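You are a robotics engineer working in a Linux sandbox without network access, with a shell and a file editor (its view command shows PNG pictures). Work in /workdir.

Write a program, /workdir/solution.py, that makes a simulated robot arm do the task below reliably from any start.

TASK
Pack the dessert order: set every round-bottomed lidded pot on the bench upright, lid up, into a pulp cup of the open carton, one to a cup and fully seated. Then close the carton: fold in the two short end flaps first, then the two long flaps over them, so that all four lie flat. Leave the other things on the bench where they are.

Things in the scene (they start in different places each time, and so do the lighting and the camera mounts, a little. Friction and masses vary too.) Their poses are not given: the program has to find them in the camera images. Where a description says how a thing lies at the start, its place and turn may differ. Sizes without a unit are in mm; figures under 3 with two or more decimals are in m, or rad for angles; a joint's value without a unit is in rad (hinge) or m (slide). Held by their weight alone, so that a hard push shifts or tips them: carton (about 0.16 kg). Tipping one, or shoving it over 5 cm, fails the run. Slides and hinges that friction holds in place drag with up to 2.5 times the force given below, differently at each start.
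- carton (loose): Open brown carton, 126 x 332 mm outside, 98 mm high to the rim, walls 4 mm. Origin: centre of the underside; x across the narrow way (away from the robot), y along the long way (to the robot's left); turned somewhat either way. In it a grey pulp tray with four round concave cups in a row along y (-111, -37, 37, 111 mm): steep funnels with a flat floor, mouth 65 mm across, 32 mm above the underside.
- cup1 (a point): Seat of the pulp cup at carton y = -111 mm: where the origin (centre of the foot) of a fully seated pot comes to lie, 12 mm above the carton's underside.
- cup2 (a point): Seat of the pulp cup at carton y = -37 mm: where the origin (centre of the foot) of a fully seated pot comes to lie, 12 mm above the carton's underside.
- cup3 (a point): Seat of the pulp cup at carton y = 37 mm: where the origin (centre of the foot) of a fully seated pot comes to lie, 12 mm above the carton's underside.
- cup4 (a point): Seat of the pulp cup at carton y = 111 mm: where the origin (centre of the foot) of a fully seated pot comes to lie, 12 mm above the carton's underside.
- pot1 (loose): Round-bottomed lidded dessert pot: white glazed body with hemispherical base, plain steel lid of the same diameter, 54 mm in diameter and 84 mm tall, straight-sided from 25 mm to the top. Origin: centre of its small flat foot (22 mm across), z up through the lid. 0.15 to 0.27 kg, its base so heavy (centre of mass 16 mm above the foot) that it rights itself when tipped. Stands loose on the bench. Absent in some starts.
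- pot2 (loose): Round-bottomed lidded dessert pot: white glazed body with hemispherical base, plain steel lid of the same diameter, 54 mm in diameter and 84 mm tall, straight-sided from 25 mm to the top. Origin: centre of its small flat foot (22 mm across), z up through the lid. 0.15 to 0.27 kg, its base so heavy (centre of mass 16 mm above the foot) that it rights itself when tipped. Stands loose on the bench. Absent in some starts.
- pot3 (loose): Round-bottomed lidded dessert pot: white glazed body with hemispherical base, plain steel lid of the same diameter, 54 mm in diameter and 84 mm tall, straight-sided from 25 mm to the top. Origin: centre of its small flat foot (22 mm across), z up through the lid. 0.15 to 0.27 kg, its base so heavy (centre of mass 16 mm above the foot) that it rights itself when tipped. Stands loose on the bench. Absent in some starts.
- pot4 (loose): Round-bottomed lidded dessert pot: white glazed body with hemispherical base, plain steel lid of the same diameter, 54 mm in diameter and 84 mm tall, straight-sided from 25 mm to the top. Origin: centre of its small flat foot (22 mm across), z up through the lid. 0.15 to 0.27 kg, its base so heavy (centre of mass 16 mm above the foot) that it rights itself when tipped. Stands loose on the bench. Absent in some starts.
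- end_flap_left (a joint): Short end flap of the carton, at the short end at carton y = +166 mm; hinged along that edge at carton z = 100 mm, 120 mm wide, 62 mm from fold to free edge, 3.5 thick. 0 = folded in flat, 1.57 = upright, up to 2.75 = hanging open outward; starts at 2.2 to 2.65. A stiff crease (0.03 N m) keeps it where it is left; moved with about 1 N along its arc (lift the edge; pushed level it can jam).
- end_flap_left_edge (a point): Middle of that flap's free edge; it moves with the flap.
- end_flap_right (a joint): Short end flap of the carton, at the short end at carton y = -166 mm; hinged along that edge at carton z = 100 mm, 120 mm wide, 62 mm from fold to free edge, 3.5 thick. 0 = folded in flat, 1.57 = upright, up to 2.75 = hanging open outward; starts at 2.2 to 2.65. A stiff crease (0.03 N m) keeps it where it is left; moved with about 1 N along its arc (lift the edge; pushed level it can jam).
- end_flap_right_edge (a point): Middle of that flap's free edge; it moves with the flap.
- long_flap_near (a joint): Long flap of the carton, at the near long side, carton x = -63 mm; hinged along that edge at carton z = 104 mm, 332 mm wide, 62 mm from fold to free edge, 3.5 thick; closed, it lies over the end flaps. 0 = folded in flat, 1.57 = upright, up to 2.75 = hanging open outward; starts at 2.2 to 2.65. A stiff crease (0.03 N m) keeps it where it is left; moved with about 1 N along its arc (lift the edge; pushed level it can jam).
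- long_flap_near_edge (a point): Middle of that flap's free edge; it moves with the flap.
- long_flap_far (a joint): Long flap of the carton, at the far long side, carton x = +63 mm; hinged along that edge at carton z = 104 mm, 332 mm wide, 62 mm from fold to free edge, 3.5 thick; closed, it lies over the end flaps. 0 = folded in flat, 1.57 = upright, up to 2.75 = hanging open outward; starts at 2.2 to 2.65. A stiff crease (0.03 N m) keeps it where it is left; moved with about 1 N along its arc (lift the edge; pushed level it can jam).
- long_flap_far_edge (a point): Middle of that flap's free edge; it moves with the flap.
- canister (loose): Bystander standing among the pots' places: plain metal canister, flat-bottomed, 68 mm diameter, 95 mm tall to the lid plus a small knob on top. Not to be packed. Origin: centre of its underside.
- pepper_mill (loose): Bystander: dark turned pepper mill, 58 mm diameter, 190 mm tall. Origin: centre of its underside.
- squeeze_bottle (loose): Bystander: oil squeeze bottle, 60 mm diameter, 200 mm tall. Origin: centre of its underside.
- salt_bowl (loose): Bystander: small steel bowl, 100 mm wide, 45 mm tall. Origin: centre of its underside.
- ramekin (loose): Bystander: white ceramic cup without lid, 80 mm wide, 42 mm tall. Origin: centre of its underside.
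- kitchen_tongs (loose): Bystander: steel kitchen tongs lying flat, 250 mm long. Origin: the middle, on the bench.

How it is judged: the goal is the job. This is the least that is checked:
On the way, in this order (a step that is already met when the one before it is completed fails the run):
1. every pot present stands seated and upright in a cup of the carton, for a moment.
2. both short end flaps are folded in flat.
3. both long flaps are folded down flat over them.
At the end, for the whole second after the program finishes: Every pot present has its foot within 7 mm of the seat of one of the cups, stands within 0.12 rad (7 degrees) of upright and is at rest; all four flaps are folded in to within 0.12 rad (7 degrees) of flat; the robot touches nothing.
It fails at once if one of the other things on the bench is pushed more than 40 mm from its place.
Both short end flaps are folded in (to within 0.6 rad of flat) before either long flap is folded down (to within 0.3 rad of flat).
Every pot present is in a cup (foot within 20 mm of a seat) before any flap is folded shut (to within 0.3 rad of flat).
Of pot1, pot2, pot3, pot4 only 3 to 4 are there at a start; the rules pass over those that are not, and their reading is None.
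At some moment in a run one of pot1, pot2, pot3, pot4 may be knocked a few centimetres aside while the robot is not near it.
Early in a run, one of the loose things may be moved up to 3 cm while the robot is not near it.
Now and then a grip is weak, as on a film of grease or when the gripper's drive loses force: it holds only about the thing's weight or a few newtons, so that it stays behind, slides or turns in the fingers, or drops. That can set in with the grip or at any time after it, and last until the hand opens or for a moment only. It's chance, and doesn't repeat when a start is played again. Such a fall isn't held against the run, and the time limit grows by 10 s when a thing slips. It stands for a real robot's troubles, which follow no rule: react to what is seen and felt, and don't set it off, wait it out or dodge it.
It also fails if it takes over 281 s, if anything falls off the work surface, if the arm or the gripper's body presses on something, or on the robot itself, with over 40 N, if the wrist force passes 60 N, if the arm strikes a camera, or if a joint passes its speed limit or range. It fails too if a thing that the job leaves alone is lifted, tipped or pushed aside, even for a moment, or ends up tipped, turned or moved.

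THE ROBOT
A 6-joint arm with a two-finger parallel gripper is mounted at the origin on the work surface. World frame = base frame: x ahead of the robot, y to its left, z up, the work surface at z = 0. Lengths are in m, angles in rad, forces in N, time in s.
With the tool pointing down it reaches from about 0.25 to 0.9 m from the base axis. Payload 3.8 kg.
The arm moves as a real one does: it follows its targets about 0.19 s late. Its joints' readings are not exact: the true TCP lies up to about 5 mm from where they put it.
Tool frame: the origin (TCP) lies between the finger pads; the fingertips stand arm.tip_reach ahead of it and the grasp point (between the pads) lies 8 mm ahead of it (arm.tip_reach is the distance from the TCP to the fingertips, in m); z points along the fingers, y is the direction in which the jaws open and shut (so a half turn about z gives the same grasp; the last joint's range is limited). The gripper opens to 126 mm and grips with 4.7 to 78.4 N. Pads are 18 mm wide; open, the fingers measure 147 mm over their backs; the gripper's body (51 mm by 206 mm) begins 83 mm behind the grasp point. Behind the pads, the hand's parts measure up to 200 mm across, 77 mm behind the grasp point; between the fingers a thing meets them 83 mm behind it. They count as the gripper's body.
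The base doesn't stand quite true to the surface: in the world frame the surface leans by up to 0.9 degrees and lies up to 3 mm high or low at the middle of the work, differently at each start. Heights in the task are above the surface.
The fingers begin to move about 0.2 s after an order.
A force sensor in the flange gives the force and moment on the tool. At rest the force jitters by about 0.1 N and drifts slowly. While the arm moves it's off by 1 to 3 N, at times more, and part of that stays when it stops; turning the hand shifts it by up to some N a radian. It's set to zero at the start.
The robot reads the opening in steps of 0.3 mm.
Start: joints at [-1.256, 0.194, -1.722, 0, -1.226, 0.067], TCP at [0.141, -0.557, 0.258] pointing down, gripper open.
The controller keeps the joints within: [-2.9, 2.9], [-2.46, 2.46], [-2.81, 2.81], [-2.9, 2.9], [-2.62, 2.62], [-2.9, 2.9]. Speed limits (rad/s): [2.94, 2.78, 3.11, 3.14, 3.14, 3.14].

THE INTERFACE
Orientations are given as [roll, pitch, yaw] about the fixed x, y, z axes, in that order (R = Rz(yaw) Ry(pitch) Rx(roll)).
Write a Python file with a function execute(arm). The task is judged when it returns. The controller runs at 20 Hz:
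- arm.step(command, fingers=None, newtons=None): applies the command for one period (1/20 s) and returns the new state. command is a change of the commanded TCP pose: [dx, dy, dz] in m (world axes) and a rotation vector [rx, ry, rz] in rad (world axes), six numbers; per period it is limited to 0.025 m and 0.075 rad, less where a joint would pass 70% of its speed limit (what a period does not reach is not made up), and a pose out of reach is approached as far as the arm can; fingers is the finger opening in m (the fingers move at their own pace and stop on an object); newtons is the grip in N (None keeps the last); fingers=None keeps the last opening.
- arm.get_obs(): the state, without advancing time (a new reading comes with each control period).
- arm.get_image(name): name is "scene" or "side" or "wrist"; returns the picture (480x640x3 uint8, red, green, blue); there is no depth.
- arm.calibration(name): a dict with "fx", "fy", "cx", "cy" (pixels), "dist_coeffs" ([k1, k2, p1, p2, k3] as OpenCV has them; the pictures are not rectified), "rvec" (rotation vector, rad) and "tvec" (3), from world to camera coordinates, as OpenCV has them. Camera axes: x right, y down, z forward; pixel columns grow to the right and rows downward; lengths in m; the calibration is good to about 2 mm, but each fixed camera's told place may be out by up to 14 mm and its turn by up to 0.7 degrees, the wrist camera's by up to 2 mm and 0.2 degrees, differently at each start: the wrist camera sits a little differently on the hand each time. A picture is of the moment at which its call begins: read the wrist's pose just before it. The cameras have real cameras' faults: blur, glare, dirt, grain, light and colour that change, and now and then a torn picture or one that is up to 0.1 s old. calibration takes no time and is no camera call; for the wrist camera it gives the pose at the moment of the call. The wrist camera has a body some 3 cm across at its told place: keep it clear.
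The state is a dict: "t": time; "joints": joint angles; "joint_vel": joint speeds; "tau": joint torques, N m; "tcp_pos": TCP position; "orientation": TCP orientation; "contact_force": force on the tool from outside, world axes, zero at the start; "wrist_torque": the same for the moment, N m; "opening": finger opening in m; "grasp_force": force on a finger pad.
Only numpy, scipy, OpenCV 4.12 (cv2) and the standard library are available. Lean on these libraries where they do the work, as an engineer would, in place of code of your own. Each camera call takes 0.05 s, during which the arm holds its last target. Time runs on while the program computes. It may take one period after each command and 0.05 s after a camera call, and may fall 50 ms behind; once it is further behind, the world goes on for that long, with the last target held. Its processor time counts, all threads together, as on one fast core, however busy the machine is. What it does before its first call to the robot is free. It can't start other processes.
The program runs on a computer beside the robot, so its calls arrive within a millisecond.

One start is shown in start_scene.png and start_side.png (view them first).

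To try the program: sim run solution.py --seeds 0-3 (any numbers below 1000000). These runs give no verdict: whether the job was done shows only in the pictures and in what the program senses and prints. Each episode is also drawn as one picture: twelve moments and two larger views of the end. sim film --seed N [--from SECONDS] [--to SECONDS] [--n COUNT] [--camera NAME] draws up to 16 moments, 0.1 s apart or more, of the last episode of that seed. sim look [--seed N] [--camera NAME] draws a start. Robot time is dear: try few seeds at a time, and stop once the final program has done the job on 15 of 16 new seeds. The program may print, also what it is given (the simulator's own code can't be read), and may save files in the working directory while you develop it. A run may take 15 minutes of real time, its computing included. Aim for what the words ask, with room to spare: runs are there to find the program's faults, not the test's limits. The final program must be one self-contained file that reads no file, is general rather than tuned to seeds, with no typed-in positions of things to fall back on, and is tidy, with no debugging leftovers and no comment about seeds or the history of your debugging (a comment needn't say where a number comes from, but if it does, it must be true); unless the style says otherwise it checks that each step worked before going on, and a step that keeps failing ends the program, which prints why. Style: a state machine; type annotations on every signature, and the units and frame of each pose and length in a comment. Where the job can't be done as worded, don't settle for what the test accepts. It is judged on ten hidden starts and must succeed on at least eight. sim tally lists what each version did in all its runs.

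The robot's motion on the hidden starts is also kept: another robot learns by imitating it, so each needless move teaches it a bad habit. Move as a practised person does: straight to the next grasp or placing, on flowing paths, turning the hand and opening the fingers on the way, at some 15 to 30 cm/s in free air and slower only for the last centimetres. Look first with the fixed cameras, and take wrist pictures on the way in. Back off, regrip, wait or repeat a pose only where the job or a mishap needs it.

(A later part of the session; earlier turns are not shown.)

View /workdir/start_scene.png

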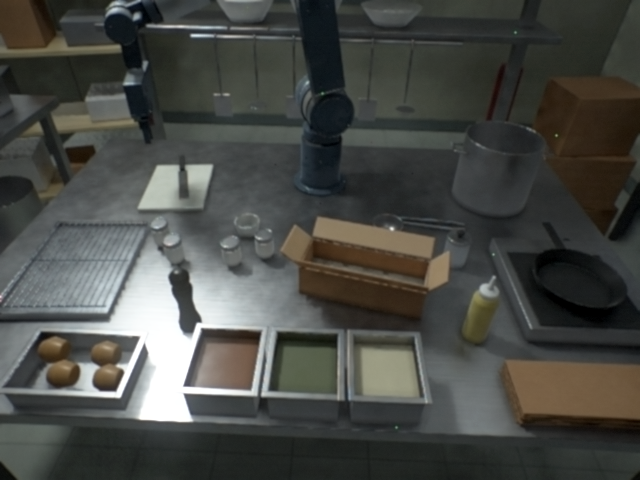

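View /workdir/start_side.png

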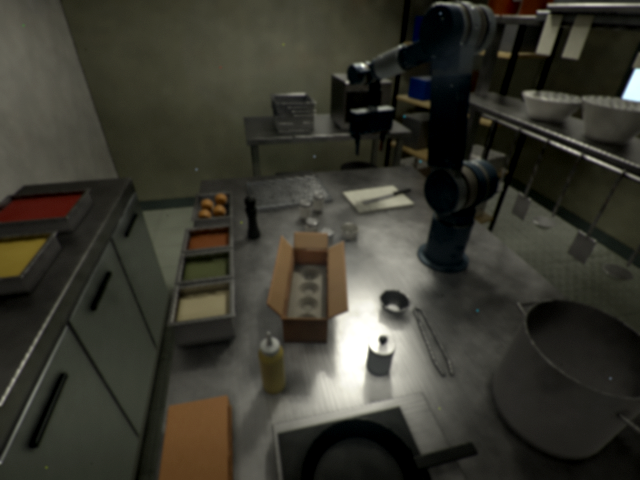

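```bash
cd /workdir; cat > v0.py <<'E'
import numpy as np, cv2, pickle, time
from scipy.spatial.transform import Rotation as R
cv2.setNumThreads(1)
np.set_printoptions(precision=4,suppress=True,linewidth=160)
class View:
    def __init__(s,r):
        c=r['cal']; s.K=np.array([[c['fx'],0,c['cx']],[0,c['fy'],c['cy']],[0,0,1]])
        s.img=cv2.undistort(r['img'],s.K,np.array(c['dist_coeffs']))
        s.R=R.from_rotvec(c['rvec']).as_matrix(); s.t=np.array(c['tvec']); s.C=-s.R.T@s.t
        s.P=s.K@np.c_[s.R,s.t]; s.obs=r['obs']
    def proj(s,X):
        h=X@s.P[:,:3].T+s.P[:,3]; return h[...,:2]/h[...,2:]
    def back(s,uv,z):
        d=np.c_[uv,np.ones(len(uv))]@np.linalg.inv(s.K).T@s.R
        return s.C+d*((z-s.C[2])/d[:,2:])
    def rect(s,img,z,x0,y0,w,h,res):
        A=np.array([[res,0,x0],[0,res,y0],[0,0,z],[0,0,1]])
        return cv2.warpPerspective(img,s.P@A,(w,h),flags=cv2.INTER_LINEAR|cv2.WARP_INVERSE_MAP)
def load(i): return pickle.load(open(f'data/s{i}.pkl','rb'))[0]
E
cat > t1.py <<'E'
from v0 import *
yy,xx=np.mgrid[-32:33,-32:33]; rr=np.hypot(xx,yy); th=np.arctan2(yy,xx)
w=np.exp(-((rr-24.5)/2.5)**4); w/=w.sum()
kc,ks=(w*np.cos(2*th)).astype('f4'),(w*np.sin(2*th)).astype('f4')
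crops=[];prof=[]
for i in range(8):
  for r in load(i):
    if r['name']!='wrist': continue
    v=View(r); t=time.process_time()
    c=v.back(np.array([[0,0],[639,0],[0,355],[639,355]]),.084); lo=c.min(0); sz=((c.max(0)-lo)/.001).astype(int)
    g=cv2.cvtColor(v.img,cv2.COLOR_RGB2GRAY)
    a=v.rect(g,.084,lo[0],lo[1],sz[0],sz[1],.001)
    l=cv2.GaussianBlur(np.log(a.astype('f4')+20),(0,0),.7)
    gx,gy=cv2.Sobel(l,-1,1,0,scale=1/8),cv2.Sobel(l,-1,0,1,scale=1/8)
    d=gx*gx+gy*gy+.012**2
    S=cv2.filter2D((gx*gx-gy*gy)/d,-1,kc)+cv2.filter2D(2*gx*gy/d,-1,ks)
    pk=np.argwhere((S==cv2.dilate(S,np.ones((31,31))))&(S>.22))
    dt=time.process_time()-t
    for y,x in pk:
        p=cv2.getRectSubPix(a,(90,90),(float(x),float(y))); p=cv2.cvtColor(p,cv2.COLOR_GRAY2BGR)
        cv2.putText(p,'%.2f'%S[y,x],(0,10),0,.4,(0,0,255)); crops.append((S[y,x],p))
        if i in(1,): print(i,r['tag'],'%.2f'%S[y,x],lo[:2]+np.array([x,y])*.001,round(dt,3))
crops.sort(key=lambda c:-c[0]); print(len(crops))
cs=[c[1] for c in crops]; cs=cs[::max(1,len(cs)//260)][:300]; cs+=[cs[0]*0]*(-len(cs)%20)
cv2.imwrite('ma.png',np.vstack([np.hstack(cs[k:k+20]) for k in range(0,len(cs),20)]))
E
python3 t1.py
```

View /workdir/ma.png

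```text
1  0.25 [-0.0195 -0.7403] 0.017
1  0.24 [ 0.2685 -0.6673] 0.017
1  0.23 [ 0.3395 -0.6263] 0.017
1  0.26 [ 0.0015 -0.6163] 0.017
1  0.25 [-0.0815 -0.6013] 0.017
1  0.29 [ 0.2085 -0.5953] 0.017
1  0.25 [-0.0475 -0.5943] 0.017
1  0.26 [ 0.0005 -0.5913] 0.017
1  0.28 [ 0.3745 -0.5913] 0.017
1  0.27 [ 0.3205 -0.5793] 0.017
1  0.28 [ 0.3755 -0.5753] 0.017
1  0.22 [-0.1125 -0.5373] 0.017
1  0.26 [ 0.3655 -0.5293] 0.017
1  0.23 [-0.0745 -0.5023] 0.017
1  0.22 [-0.0565 -0.4993] 0.017
1  0.26 [ 0.0035 -0.4813] 0.017
1  0.23 [ 0.1935 -0.4573] 0.017
1  0.22 [ 0.2195 -0.4263] 0.017
1  0.27 [ 0.2475 -0.4193] 0.017
1  0.25 [ 0.2935 -0.4113] 0.017
1  0.24 [ 0.3565 -0.4103] 0.017
1 move 0.24 [-0.0189 -0.7395] 0.016
1 move 0.24 [ 0.2691 -0.6685] 0.016
1 move 0.25 [ 0.0021 -0.6155] 0.016
1 move 0.29 [ 0.2091 -0.5955] 0.016
1 move 0.23 [-0.0469 -0.5925] 0.016
1 move 0.27 [ 0.0001 -0.5925] 0.016
1 move 0.28 [ 0.3781 -0.5905] 0.016
1 move 0.25 [ 0.3221 -0.5775] 0.016
1 move 0.23 [-0.0079 -0.5465] 0.016
1 move 0.25 [-0.1089 -0.5365] 0.016
1 move 0.26 [ 0.3681 -0.5275] 0.016
1 move 0.23 [-0.0729 -0.4995] 0.016
1 move 0.23 [-0.0999 -0.4895] 0.016
1 move 0.27 [ 0.0051 -0.4805] 0.016
1 move 0.24 [ 0.1931 -0.4575] 0.016
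1 move 0.26 [ 0.2511 -0.4195] 0.016
1 move 0.25 [ 0.2951 -0.4135] 0.016
1 move 0.24 [ 0.3601 -0.4115] 0.016
1 move 0.24 [ 0.0021 -0.7268] 0.016
1 move 0.24 [ 0.2751 -0.6648] 0.016
1 move 0.24 [ 0.3431 -0.6198] 0.016
1 move 0.26 [ 0.0051 -0.6128] 0.016
1 move 0.27 [-0.0459 -0.6098] 0.016
1 move 0.28 [ 0.2151 -0.5958] 0.016
1 move 0.25 [-0.0429 -0.5898] 0.016
1 move 0.28 [ 0.0041 -0.5888] 0.016
1 move 0.25 [ 0.3251 -0.5768] 0.016
1 move 0.25 [ 0.3421 -0.5758] 0.016
1 move 0.29 [ 0.4061 -0.5708] 0.016
1 move 0.33 [-0.0029 -0.5378] 0.016
1 move 0.36 [-0.0509 -0.5248] 0.016
1 move 0.24 [ 0.4011 -0.5238] 0.016
1 move 0.23 [-0.0869 -0.5168] 0.016
1 move 0.25 [-0.0489 -0.4818] 0.016
1 move 0.30 [ 0.0301 -0.4628] 0.016
1 move 0.24 [ 0.1971 -0.4548] 0.016
1 move 0.28 [ 0.2561 -0.4098] 0.016
1 move 0.22 [ 0.3851 -0.4058] 0.016
1 move 0.24 [ 0.2821 -0.4048] 0.016
1 move 0.22 [ 0.3281 -0.3988] 0.016
1 move 0.25 [ 0.036  -0.6998] 0.016
1 move 0.23 [ 0.023  -0.6658] 0.016
1 move 0.24 [ 0.283  -0.6528] 0.016
1 move 0.27 [ 0.012  -0.6088] 0.016
1 move 0.29 [ 0.348  -0.6008] 0.016
1 move 0.30 [ 0.224  -0.5978] 0.016
1 move 0.28 [ 0.01   -0.5868] 0.016
1 move 0.25 [ 0.332  -0.5718] 0.016
1 move 0.30 [ 0.016  -0.4978] 0.016
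1 move 0.34 [-0.048  -0.4818] 0.016
1 move 0.23 [ 0.212  -0.4768] 0.016
1 move 0.25 [-0.007  -0.4468] 0.016
1 move 0.23 [ 0.074  -0.4298] 0.016
1 move 0.23 [ 0.103  -0.4228] 0.016
1 move 0.23 [ 0.173  -0.4098] 0.016
1 move 0.27 [ 0.209  -0.4028] 0.016
1 move 0.29 [ 0.307  -0.3838] 0.016
1 move 0.22 [ 0.336  -0.3788] 0.016
1 move 0.22 [ 0.2234 -0.6859] 0.015
1 move 0.27 [ 0.0794 -0.6589] 0.015
1 move 0.26 [ 0.1634 -0.6469] 0.015
1 move 0.26 [ 0.2004 -0.6419] 0.015
1 move 0.24 [ 0.2964 -0.6269] 0.015
1 move 0.24 [ 0.3574 -0.6099] 0.015
1 move 0.26 [ 0.0594 -0.5999] 0.015
1 move 0.34 [ 0.5114 -0.5939] 0.015
1 move 0.29 [ 0.2324 -0.5839] 0.015
1 move 0.26 [ 0.3514 -0.5799] 0.015
1 move 0.26 [ 0.0484 -0.5689] 0.015
1 move 0.34 [ 0.5114 -0.5529] 0.015
1 move 0.23 [ 0.5124 -0.5109] 0.015
1 move 0.24 [ 0.0224 -0.4939] 0.015
1 move 0.23 [ 0.2204 -0.4699] 0.015
1 move 0.24 [ 0.0114 -0.4609] 0.015
1 move 0.26 [ 0.0564 -0.4059] 0.015
1 move 0.22 [ 0.0184 -0.3869] 0.015
1 move 0.31 [ 0.1284 -0.3849] 0.015
1 move 0.24 [ 0.4774 -0.3809] 0.015
1 move 0.22 [-0.0296 -0.3789] 0.015
1 move 0.26 [ 0.3734 -0.3429] 0.015
1 move 0.33 [ 0.5254 -0.3309] 0.015
1 move 0.25 [ 0.3037 -0.6059] 0.022
1 move 0.26 [ 0.1157 -0.5899] 0.022
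1 move 0.30 [ 0.2367 -0.5789] 0.022
1 move 0.24 [ 0.5817 -0.5509] 0.022
1 move 0.27 [ 0.1037 -0.5489] 0.022
1 move 0.26 [ 0.0817 -0.4729] 0.022
1 move 0.23 [ 0.2277 -0.4669] 0.022
1 move 0.23 [ 0.0757 -0.4529] 0.022
1 move 0.27 [ 0.2217 -0.4389] 0.022
1 move 0.22 [ 0.0627 -0.4069] 0.022
1 move 0.23 [ 0.1697 -0.3969] 0.022
1 move 0.23 [ 0.2167 -0.3919] 0.022
1 move 0.25 [ 0.5717 -0.3859] 0.022
1 move 0.22 [ 0.5027 -0.3829] 0.022
1 move 0.23 [ 0.0437 -0.3739] 0.022
1 move 0.23 [ 0.1467 -0.3629] 0.022
1 move 0.25 [ 0.1107 -0.3589] 0.022
1 move 0.38 [ 0.1877 -0.3389] 0.022
1 move 0.26 [ 0.4857 -0.3329] 0.022
1 move 0.37 [ 0.4327 -0.3259] 0.022
1 move 0.24 [ 0.5217 -0.3149] 0.022
1 move 0.24 [ 0.5362 -0.6136] 0.022
1 move 0.26 [ 0.1682 -0.5806] 0.022
1 move 0.31 [ 0.3062 -0.5806] 0.022
1 move 0.30 [ 0.2452 -0.5736] 0.022
1 move 0.24 [ 0.6432 -0.5606] 0.022
1 move 0.28 [ 0.3572 -0.5566] 0.022
1 move 0.26 [ 0.1562 -0.5306] 0.022
1 move 0.23 [ 0.6982 -0.4946] 0.022
1 move 0.22 [ 0.6522 -0.4896] 0.022
1 move 0.23 [ 0.1892 -0.4716] 0.022
1 move 0.25 [ 0.2342 -0.4596] 0.022
1 move 0.25 [ 0.1372 -0.4526] 0.022
1 move 0.23 [ 0.1762 -0.4396] 0.022
1 move 0.28 [ 0.2382 -0.4296] 0.022
1 move 0.24 [ 0.1242 -0.3956] 0.022
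1 move 0.28 [ 0.5812 -0.3776] 0.022
1 move 0.22 [ 0.2082 -0.3756] 0.022
1 move 0.24 [ 0.6652 -0.3706] 0.022
1 move 0.27 [ 0.5642 -0.3606] 0.022
1 move 0.23 [ 0.5862 -0.3396] 0.022
1 move 0.44 [ 0.6802 -0.3286] 0.022
1 move 0.35 [ 0.5342 -0.3256] 0.022
1 move 0.27 [ 0.0962 -0.3246] 0.022
1 move 0.28 [ 0.2092 -0.3226] 0.022
1 move 0.36 [ 0.4422 -0.3176] 0.022
1 move 0.27 [ 0.1682 -0.3136] 0.022
1 move 0.24 [ 0.6412 -0.3076] 0.022
1 move 0.28 [ 0.2442 -0.2946] 0.022
1 move 0.22 [ 0.6602 -0.2936] 0.022
1 move 0.30 [ 0.5942 -0.2866] 0.022
1 move 0.24 [ 0.1392 -0.2756] 0.022
1 move 0.24 [ 0.0852 -0.2746] 0.022
1 move 0.34 [ 0.4592 -0.2706] 0.022
1 move 0.33 [ 0.4402 -0.2666] 0.022
1 move 0.35 [ 0.3106 -0.5613] 0.02
1 move 0.26 [ 0.2516 -0.5603] 0.02
1 move 0.30 [ 0.3626 -0.5543] 0.02
1 move 0.24 [ 0.4846 -0.5503] 0.02
1 move 0.27 [ 0.6936 -0.5463] 0.02
1 move 0.25 [ 0.1986 -0.5153] 0.02
1 move 0.24 [ 0.1906 -0.4693] 0.02
1 move 0.28 [ 0.2406 -0.4583] 0.02
1 move 0.36 [ 0.1826 -0.4353] 0.02
1 move 0.27 [ 0.2346 -0.4293] 0.02
1 move 0.23 [ 0.7596 -0.4213] 0.02
1 move 0.24 [ 0.1726 -0.3873] 0.02
1 move 0.30 [ 0.5906 -0.3743] 0.02
1 move 0.23 [ 0.2256 -0.3243] 0.02
1 move 0.58 [ 0.6986 -0.3233] 0.02
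1 move 0.29 [ 0.4436 -0.3173] 0.02
1 move 0.28 [ 0.6436 -0.3143] 0.02
1 move 0.55 [ 0.5576 -0.2963] 0.02
1 move 0.23 [ 0.6006 -0.2913] 0.02
1 move 0.29 [ 0.2556 -0.2863] 0.02
1 move 0.31 [ 0.1426 -0.2853] 0.02
1 move 0.27 [ 0.2156 -0.2763] 0.02
1 move 0.51 [ 0.4586 -0.2683] 0.02
1 move 0.29 [ 0.7236 -0.2653] 0.02
1 move 0.29 [ 0.6516 -0.2643] 0.02
1 move 0.28 [ 0.3696 -0.5451] 0.019
1 move 0.24 [ 0.4876 -0.5441] 0.019
1 move 0.26 [ 0.7226 -0.5421] 0.019
1 move 0.30 [ 0.3126 -0.5411] 0.019
1 move 0.23 [ 0.5346 -0.5411] 0.019
1 move 0.24 [ 0.2546 -0.5401] 0.019
1 move 0.25 [ 0.6586 -0.5371] 0.019
1 move 0.25 [ 0.2456 -0.4581] 0.019
1 move 0.27 [ 0.2106 -0.4281] 0.019
1 move 0.27 [ 0.2396 -0.4271] 0.019
1 move 0.23 [ 0.2026 -0.3821] 0.019
1 move 0.22 [ 0.1536 -0.3741] 0.019
1 move 0.28 [ 0.5936 -0.3711] 0.019
1 move 0.29 [ 0.7586 -0.3331] 0.019
1 move 0.58 [ 0.7036 -0.3221] 0.019
1 move 0.25 [ 0.4686 -0.3211] 0.019
1 move 0.26 [ 0.4506 -0.3161] 0.019
1 move 0.22 [ 0.6416 -0.3161] 0.019
1 move 0.25 [ 0.2576 -0.3041] 0.019
1 move 0.65 [ 0.5606 -0.2961] 0.019
1 move 0.23 [ 0.7676 -0.2841] 0.019
1 move 0.35 [ 0.6086 -0.2821] 0.019
1 move 0.51 [ 0.4576 -0.2691] 0.019
1 move 0.27 [ 0.1816 -0.2661] 0.019
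1 move 0.30 [ 0.2876 -0.2661] 0.019
1 move 0.22 [ 0.6496 -0.2651] 0.019
1 move 0.29 [ 0.6006 -0.2631] 0.019
1 move 0.24 [ 0.2466 -0.2551] 0.019
1 move 0.26 [ 0.6876 -0.2521] 0.019
1 move 0.23 [ 0.6126 -0.2371] 0.019
1 still 0.23 [ 0.3726 -0.5553] 0.02
1 still 0.22 [ 0.6566 -0.5333] 0.02
1 still 0.25 [ 0.2446 -0.4563] 0.02
1 still 0.25 [ 0.2166 -0.4273] 0.02
1 still 0.28 [ 0.2396 -0.4273] 0.02
1 still 0.27 [ 0.5936 -0.3693] 0.02
1 still 0.35 [ 0.7666 -0.3303] 0.02
1 still 0.24 [ 0.4766 -0.3263] 0.02
1 still 0.58 [ 0.7056 -0.3213] 0.02
1 still 0.26 [ 0.4526 -0.3163] 0.02
1 still 0.23 [ 0.2876 -0.3083] 0.02
1 still 0.23 [ 0.2606 -0.2993] 0.02
1 still 0.65 [ 0.5606 -0.2963] 0.02
1 still 0.33 [ 0.6096 -0.2833] 0.02
1 still 0.27 [ 0.7746 -0.2813] 0.02
1 still 0.52 [ 0.4566 -0.2693] 0.02
1 still 0.23 [ 0.6556 -0.2643] 0.02
1 still 0.31 [ 0.1876 -0.2633] 0.02
1 still 0.28 [ 0.2946 -0.2633] 0.02
1 still 0.32 [ 0.6016 -0.2623] 0.02
1 still 0.25 [ 0.2536 -0.2513] 0.02
1 still 0.28 [ 0.6946 -0.2513] 0.02
1 still 0.33 [ 0.6126 -0.2413] 0.02
1 move 0.23 [ 0.3679 -0.5437] 0.021
1 move 0.27 [ 0.3119 -0.5307] 0.021
1 move 0.25 [ 0.2529 -0.5297] 0.021
1 move 0.26 [ 0.2469 -0.4567] 0.021
1 move 0.26 [ 0.2229 -0.4267] 0.021
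1 move 0.27 [ 0.2419 -0.4257] 0.021
1 move 0.23 [ 0.2149 -0.3807] 0.021
1 move 0.23 [ 0.5969 -0.3727] 0.021
1 move 0.34 [ 0.7669 -0.3257] 0.021
1 move 0.57 [ 0.7049 -0.3197] 0.021
1 move 0.26 [ 0.4509 -0.3147] 0.021
1 move 0.22 [ 0.2889 -0.3047] 0.021
1 move 0.66 [ 0.5609 -0.2947] 0.021
1 move 0.23 [ 0.2639 -0.2937] 0.021
1 move 0.33 [ 0.6089 -0.2817] 0.021
1 move 0.28 [ 0.7729 -0.2797] 0.021
1 move 0.53 [ 0.4579 -0.2677] 0.021
1 move 0.35 [ 0.6029 -0.2607] 0.021
1 move 0.25 [ 0.6569 -0.2607] 0.021
1 move 0.30 [ 0.1929 -0.2587] 0.021
1 move 0.29 [ 0.2979 -0.2577] 0.021
1 move 0.24 [ 0.6949 -0.2477] 0.021
1 move 0.26 [ 0.2569 -0.2457] 0.021
1 move 0.34 [ 0.6139 -0.2417] 0.021
1 move 0.27 [ 0.4019 -0.2347] 0.021
1 move 0.35 [ 0.2595 -0.4168] 0.011
1 move 0.22 [ 0.2515 -0.3708] 0.011
1 move 0.27 [ 0.7415 -0.3398] 0.011
1 move 0.56 [ 0.7015 -0.3118] 0.011
1 move 0.65 [ 0.5585 -0.2978] 0.011
1 move 0.24 [ 0.6585 -0.2838] 0.011
1 move 0.52 [ 0.4555 -0.2708] 0.011
1 move 0.26 [ 0.2955 -0.2668] 0.011
1 move 0.31 [ 0.6815 -0.2658] 0.011
1 move 0.26 [ 0.7295 -0.2608] 0.011
1 move 0.22 [ 0.3535 -0.2508] 0.011
1 move 0.30 [ 0.5565 -0.2428] 0.011
1 move 0.44 [ 0.6185 -0.2348] 0.011
1 move 0.24 [ 0.2265 -0.2328] 0.011
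1 move 0.35 [ 0.4175 -0.2218] 0.011
1 move 0.22 [ 0.6875 -0.2158] 0.011
1 move 0.25 [ 0.3935 -0.2128] 0.011
1 still 0.24 [ 0.5065 -0.3415] 0.01
1 still 0.23 [ 0.2365 -0.3085] 0.01
1 still 0.56 [ 0.6995 -0.3035] 0.01
1 still 0.68 [ 0.5565 -0.2975] 0.01
1 still 0.39 [ 0.4365 -0.2835] 0.01
1 still 0.45 [ 0.4545 -0.2715] 0.01
1 still 0.33 [ 0.7305 -0.2595] 0.01
1 still 0.42 [ 0.6015 -0.2535] 0.01
1 still 0.24 [ 0.5565 -0.2355] 0.01
1 still 0.36 [ 0.6175 -0.2355] 0.01
1 still 0.25 [ 0.6195 -0.2145] 0.01
1 still 0.27 [ 0.2665 -0.2075] 0.01
1 still 0.54 [ 0.3925 -0.1925] 0.01
1 still 0.32 [ 0.5745 -0.1885] 0.01
1 still 0.23 [ 0.3075 -0.1775] 0.01
1 move 0.25 [ 0.3102 -0.4154] 0.011
1 move 0.22 [ 0.5942 -0.3554] 0.011
1 move 0.23 [ 0.2372 -0.3044] 0.011
1 move 0.55 [ 0.6992 -0.3024] 0.011
1 move 0.67 [ 0.5572 -0.2974] 0.011
1 move 0.24 [ 0.7252 -0.2914] 0.011
1 move 0.43 [ 0.4542 -0.2734] 0.011
1 move 0.31 [ 0.7312 -0.2584] 0.011
1 move 0.50 [ 0.6012 -0.2514] 0.011
1 move 0.26 [ 0.5572 -0.2344] 0.011
1 move 0.23 [ 0.3252 -0.2274] 0.011
1 move 0.23 [ 0.7202 -0.2064] 0.011
1 move 0.26 [ 0.2662 -0.2014] 0.011
1 move 0.53 [ 0.3932 -0.1894] 0.011
1 move 0.22 [ 0.6832 -0.1774] 0.011
1 move 0.25 [ 0.5722 -0.1754] 0.011
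1 move 0.22 [ 0.6362 -0.1744] 0.011
1 move 0.23 [ 0.3092 -0.1734] 0.011
1 move 0.24 [ 0.5912 -0.1734] 0.011
1 move 0.31 [ 0.6112 -0.1704] 0.011
1 move 0.59 [ 0.5578 -0.297 ] 0.01
1 move 0.56 [ 0.6998 -0.296 ] 0.01
1 move 0.48 [ 0.4428 -0.288 ] 0.01
1 move 0.27 [ 0.7378 -0.256 ] 0.01
1 move 0.52 [ 0.6158 -0.24  ] 0.01
1 move 0.24 [ 0.5578 -0.226 ] 0.01
1 move 0.29 [ 0.4218 -0.21  ] 0.01
1 move 0.24 [ 0.7218 -0.201 ] 0.01
1 move 0.28 [ 0.3248 -0.187 ] 0.01
1 move 0.47 [ 0.3918 -0.183 ] 0.01
1 move 0.27 [ 0.5788 -0.182 ] 0.01
1 move 0.32 [ 0.5438 -0.176 ] 0.01
1 move 0.38 [ 0.6118 -0.176 ] 0.01
1 move 0.25 [ 0.2688 -0.162 ] 0.01
1 move 0.22 [ 0.6448 -0.138 ] 0.01
1 move 0.23 [ 0.3128 -0.136 ] 0.01
1 move 0.27 [ 0.5798 -0.134 ] 0.01
1 move 0.38 [ 0.5478 -0.13  ] 0.01
1 move 0.27 [ 0.6118 -0.13  ] 0.01
1 move 0.22 [ 0.7315 -0.3294] 0.011
1 move 0.56 [ 0.5565 -0.2974] 0.011
1 move 0.48 [ 0.4425 -0.2914] 0.011
1 move 0.53 [ 0.6965 -0.2854] 0.011
1 move 0.26 [ 0.7445 -0.2564] 0.011
1 move 0.61 [ 0.6135 -0.2354] 0.011
1 move 0.27 [ 0.6115 -0.1864] 0.011
1 move 0.70 [ 0.3895 -0.1704] 0.011
1 move 0.29 [ 0.6915 -0.1634] 0.011
1 move 0.33 [ 0.7385 -0.1494] 0.011
1 move 0.24 [ 0.5475 -0.1424] 0.011
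1 move 0.26 [ 0.5945 -0.1364] 0.011
1 move 0.23 [ 0.7855 -0.1354] 0.011
1 move 0.37 [ 0.3285 -0.1214] 0.011
1 move 0.34 [ 0.6795 -0.1184] 0.011
1 move 0.29 [ 0.6115 -0.1154] 0.011
1 move 0.30 [ 0.7205 -0.1054] 0.011
1 move 0.40 [ 0.7605 -0.0914] 0.011
1 move 0.35 [ 0.6275 -0.0704] 0.011
1 move 0.22 [ 0.3155 -0.0694] 0.011
1 move 0.30 [ 0.5545 -0.2771] 0.01
1 move 0.39 [ 0.7025 -0.2671] 0.01
1 move 0.29 [ 0.4695 -0.2581] 0.01
1 move 0.37 [ 0.7515 -0.2521] 0.01
1 move 0.23 [ 0.6635 -0.2341] 0.01
1 move 0.37 [ 0.6135 -0.2301] 0.01
1 move 0.23 [ 0.5515 -0.1971] 0.01
1 move 0.28 [ 0.6065 -0.1841] 0.01
1 move 0.27 [ 0.6875 -0.1671] 0.01
1 move 0.71 [ 0.3925 -0.1591] 0.01
1 move 0.33 [ 0.7345 -0.1561] 0.01
1 move 0.23 [ 0.5465 -0.1501] 0.01
1 move 0.29 [ 0.7705 -0.1491] 0.01
1 move 0.31 [ 0.6395 -0.1301] 0.01
1 move 0.26 [ 0.6765 -0.1211] 0.01
1 move 0.28 [ 0.7205 -0.1121] 0.01
1 move 0.25 [ 0.6105 -0.1051] 0.01
1 move 0.28 [ 0.7555 -0.1051] 0.01
1 move 0.31 [ 0.7105 -0.0501] 0.01
1 move 0.23 [ 0.3295 -0.0481] 0.01
1 move 0.28 [ 0.5905 -0.0441] 0.01
1 move 0.26 [ 0.7885 -0.0351] 0.01
1 move 0.28 [ 0.2655 -0.0181] 0.01
1 move 0.28 [ 0.7855 -0.0121] 0.01
1 move 0.27 [ 0.5595 -0.2027] 0.019
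1 move 0.29 [ 0.6855 -0.1707] 0.019
1 move 0.33 [ 0.7325 -0.1627] 0.019
1 move 0.28 [ 0.7715 -0.1577] 0.019
1 move 0.25 [ 0.5455 -0.1567] 0.019
1 move 0.72 [ 0.3905 -0.1497] 0.019
1 move 0.32 [ 0.6405 -0.1187] 0.019
1 move 0.28 [ 0.5845 -0.1177] 0.019
1 move 0.30 [ 0.7205 -0.1177] 0.019
1 move 0.27 [ 0.7515 -0.1127] 0.019
1 move 0.22 [ 0.6105 -0.0987] 0.019
1 move 0.37 [ 0.7875 -0.0527] 0.019
1 move 0.25 [ 0.5915 -0.0367] 0.019
1 move 0.26 [ 0.6985 -0.0097] 0.019
1 move 0.37 [0.7265 0.0133] 0.019
1 move 0.31 [0.5775 0.0273] 0.019
1 move 0.35 [0.7905 0.0313] 0.019
1 move 0.26 [0.2635 0.0453] 0.019
1 move 0.26 [0.6945 0.0463] 0.019
1 move 0.26 [0.6855 0.0653] 0.019
1 still 0.30 [ 0.7778 -0.1738] 0.02
1 still 0.32 [ 0.6828 -0.1728] 0.02
1 still 0.35 [ 0.7318 -0.1648] 0.02
1 still 0.25 [ 0.5458 -0.1588] 0.02
1 still 0.73 [ 0.3908 -0.1448] 0.02
1 still 0.25 [ 0.7198 -0.1198] 0.02
1 still 0.26 [ 0.7488 -0.1168] 0.02
1 still 0.30 [ 0.6408 -0.1148] 0.02
1 still 0.31 [ 0.5838 -0.1138] 0.02
1 still 0.36 [ 0.7918 -0.0928] 0.02
1 still 0.25 [ 0.7878 -0.0688] 0.02
1 still 0.32 [ 0.7858 -0.0458] 0.02
1 still 0.22 [ 0.8488 -0.0338] 0.02
1 still 0.25 [ 0.7888 -0.0208] 0.02
1 still 0.25 [ 0.7908 -0.0028] 0.02
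1 still 0.24 [0.5748 0.0292] 0.02
1 still 0.28 [0.7168 0.0332] 0.02
1 still 0.36 [0.7908 0.0362] 0.02
1 still 0.30 [0.6818 0.0642] 0.02
1 still 0.23 [0.7898 0.0732] 0.02
1 still 0.22 [0.6038 0.0772] 0.02
1 still 0.26 [0.2638 0.0842] 0.02
1 still 0.24 [0.7068 0.0852] 0.02
1 still 0.27 [0.5618 0.0922] 0.02
1 move 0.35 [ 0.6832 -0.1703] 0.02
1 move 0.22 [ 0.3092 -0.1683] 0.02
1 move 0.41 [ 0.7312 -0.1663] 0.02
1 move 0.25 [ 0.7772 -0.1643] 0.02
1 move 0.25 [ 0.5452 -0.1593] 0.02
1 move 0.73 [ 0.3902 -0.1433] 0.02
1 move 0.25 [ 0.7202 -0.1203] 0.02
1 move 0.25 [ 0.7482 -0.1173] 0.02
1 move 0.31 [ 0.6402 -0.1143] 0.02
1 move 0.33 [ 0.5842 -0.1133] 0.02
1 move 0.22 [ 0.6122 -0.0933] 0.02
1 move 0.34 [ 0.7912 -0.0923] 0.02
1 move 0.27 [ 0.7872 -0.0673] 0.02
1 move 0.32 [ 0.7882 -0.0453] 0.02
1 move 0.23 [ 0.5902 -0.0323] 0.02
1 move 0.24 [ 0.7882 -0.0223] 0.02
1 move 0.24 [ 0.8492 -0.0083] 0.02
1 move 0.25 [0.7902 0.0017] 0.02
1 move 0.29 [0.5782 0.0327] 0.02
1 move 0.34 [0.7902 0.0367] 0.02
1 move 0.29 [0.7162 0.0377] 0.02
1 move 0.30 [0.6802 0.0687] 0.02
1 move 0.26 [0.7892 0.0777] 0.02
1 move 0.25 [0.2652 0.0887] 0.02
1 move 0.24 [0.6042 0.0887] 0.02
1 move 0.24 [0.7082 0.0907] 0.02
1 move 0.24 [0.5612 0.0927] 0.02
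1 move 0.22 [0.7482 0.1057] 0.02
1 move 0.25 [ 0.5925 -0.1558] 0.02
1 move 0.67 [ 0.3935 -0.1368] 0.02
1 move 0.25 [ 0.7205 -0.1228] 0.02
1 move 0.22 [ 0.7495 -0.1208] 0.02
1 move 0.31 [ 0.5825 -0.1088] 0.02
1 move 0.32 [ 0.6385 -0.1088] 0.02
1 move 0.23 [ 0.6265 -0.0458] 0.02
1 move 0.32 [ 0.7785 -0.0398] 0.02
1 move 0.22 [ 0.5905 -0.0278] 0.02
1 move 0.23 [0.5545 0.0222] 0.02
1 move 0.25 [0.5755 0.0342] 0.02
1 move 0.36 [0.7895 0.0422] 0.02
1 move 0.23 [0.5995 0.0732] 0.02
1 move 0.30 [0.7085 0.0762] 0.02
1 move 0.24 [0.7885 0.0922] 0.02
1 move 0.30 [0.5565 0.0962] 0.02
1 move 0.23 [0.6015 0.0962] 0.02
1 move 0.25 [0.6695 0.1012] 0.02
1 move 0.30 [0.7845 0.1172] 0.02
1 move 0.25 [0.2525 0.1202] 0.02
1 move 0.24 [0.6915 0.1212] 0.02
1 move 0.25 [0.5945 0.1482] 0.02
1 move 0.31 [ 0.6111 -0.0829] 0.02
1 move 0.23 [ 0.5671 -0.0379] 0.02
1 move 0.23 [ 0.6221 -0.0379] 0.02
1 move 0.24 [0.5731 0.0421] 0.02
1 move 0.24 [0.7641 0.0571] 0.02
1 move 0.28 [0.5971 0.0891] 0.02
1 move 0.28 [0.5571 0.1061] 0.02
1 move 0.34 [0.7741 0.1111] 0.02
1 move 0.29 [0.6961 0.1361] 0.02
1 move 0.24 [0.4791 0.1451] 0.02
1 move 0.22 [0.6161 0.1511] 0.02
1 move 0.28 [0.7391 0.1521] 0.02
1 move 0.23 [0.3521 0.1541] 0.02
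1 move 0.32 [0.3721 0.1741] 0.02
1 move 0.26 [0.2401 0.1751] 0.02
1 move 0.31 [0.6491 0.1761] 0.02
1 move 0.24 [0.7131 0.1921] 0.02
1 move 0.23 [0.5211 0.1931] 0.02
1 move 0.25 [0.6031 0.1951] 0.02
1 move 0.33 [0.5931 0.0994] 0.02
1 move 0.25 [0.4701 0.1374] 0.02
1 move 0.23 [0.6131 0.1584] 0.02
1 move 0.41 [0.3691 0.1714] 0.02
1 move 0.28 [0.6581 0.1744] 0.02
1 move 0.27 [0.6861 0.1834] 0.02
1 move 0.52 [0.3211 0.1864] 0.02
1 move 0.26 [0.5201 0.2024] 0.02
1 move 0.34 [0.2931 0.2064] 0.02
1 move 0.27 [0.6821 0.2074] 0.02
1 move 0.22 [0.5941 0.2174] 0.02
1 move 0.23 [0.6261 0.2224] 0.02
1 move 0.24 [0.2491 0.2234] 0.02
1 move 0.24 [0.3811 0.2304] 0.02
1 move 0.24 [0.2231 0.2394] 0.02
1 move 0.25 [0.3121 0.2484] 0.02
1 move 0.23 [0.6891 0.2554] 0.02
1 move 0.34 [0.4341 0.2564] 0.02
1 move 0.28 [0.6121 0.2664] 0.02
1 move 0.35 [0.5891 0.1067] 0.019
1 move 0.24 [0.5291 0.1377] 0.019
1 move 0.23 [0.6141 0.1547] 0.019
1 move 0.32 [0.6581 0.1667] 0.019
1 move 0.25 [0.6891 0.1747] 0.019
1 move 0.33 [0.3621 0.1757] 0.019
1 move 0.33 [0.5251 0.1867] 0.019
1 move 0.23 [0.5541 0.1927] 0.019
1 move 0.25 [0.7681 0.1947] 0.019
1 move 0.32 [0.6071 0.2037] 0.019
1 move 0.56 [0.3301 0.2117] 0.019
1 move 0.23 [0.3881 0.2367] 0.019
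1 move 0.30 [0.3611 0.2547] 0.019
1 move 0.32 [0.4301 0.2677] 0.019
1 move 0.33 [0.2771 0.2687] 0.019
1 move 0.24 [0.6601 0.2707] 0.019
1 move 0.27 [0.4021 0.2807] 0.019
1 move 0.27 [0.2431 0.2867] 0.019
1 move 0.30 [0.2061 0.2997] 0.019
1 move 0.22 [0.4291 0.3167] 0.019
1 move 0.49 [0.3771 0.3177] 0.019
1 move 0.26 [0.6691 0.3197] 0.019
1 move 0.23 [0.4876 0.1032] 0.011
1 move 0.24 [0.5356 0.1032] 0.011
1 move 0.29 [0.5846 0.1042] 0.011
1 move 0.23 [0.6246 0.1042] 0.011
1 move 0.23 [0.6786 0.1042] 0.011
1 move 0.23 [0.5366 0.1202] 0.011
1 move 0.26 [0.6146 0.1542] 0.011
1 move 0.23 [0.6896 0.1682] 0.011
1 move 0.26 [0.3616 0.1892] 0.011
1 move 0.27 [0.6076 0.1972] 0.011
1 move 0.62 [0.3286 0.2182] 0.011
1 move 0.22 [0.7476 0.2292] 0.011
1 move 0.22 [0.1656 0.2362] 0.011
1 move 0.23 [0.3826 0.2462] 0.011
1 move 0.28 [0.3556 0.2642] 0.011
1 move 0.31 [0.4276 0.2732] 0.011
1 move 0.26 [0.4086 0.2822] 0.011
1 move 0.25 [0.2856 0.2942] 0.011
1 move 0.23 [0.6446 0.3152] 0.011
1 move 0.63 [0.3766 0.3202] 0.011
1 move 0.24 [0.4286 0.3232] 0.011
1 move 0.28 [0.2226 0.3252] 0.011
1 move 0.28 [0.1936 0.3452] 0.011
1 move 0.22 [0.3356 0.3612] 0.011
1 move 0.26 [0.6506 0.3632] 0.011
1 still 0.25 [0.671  0.1214] 0.011
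1 still 0.25 [0.483  0.1224] 0.011
1 still 0.34 [0.583  0.1224] 0.011
1 still 0.23 [0.66   0.1604] 0.011
1 still 0.24 [0.363  0.2004] 0.011
1 still 0.59 [0.328  0.2204] 0.011
1 still 0.23 [0.384  0.2484] 0.011
1 still 0.27 [0.354  0.2674] 0.011
1 still 0.22 [0.282  0.2764] 0.011
1 still 0.32 [0.427  0.2774] 0.011
1 still 0.26 [0.408  0.2854] 0.011
1 still 0.62 [0.377  0.3184] 0.011
1 still 0.23 [0.639  0.3324] 0.011
1 still 0.24 [0.227  0.3384] 0.011
1 still 0.28 [0.19   0.3624] 0.011
1 still 0.23 [0.334  0.3764] 0.011
1 still 0.25 [0.646  0.3814] 0.011
4806
```

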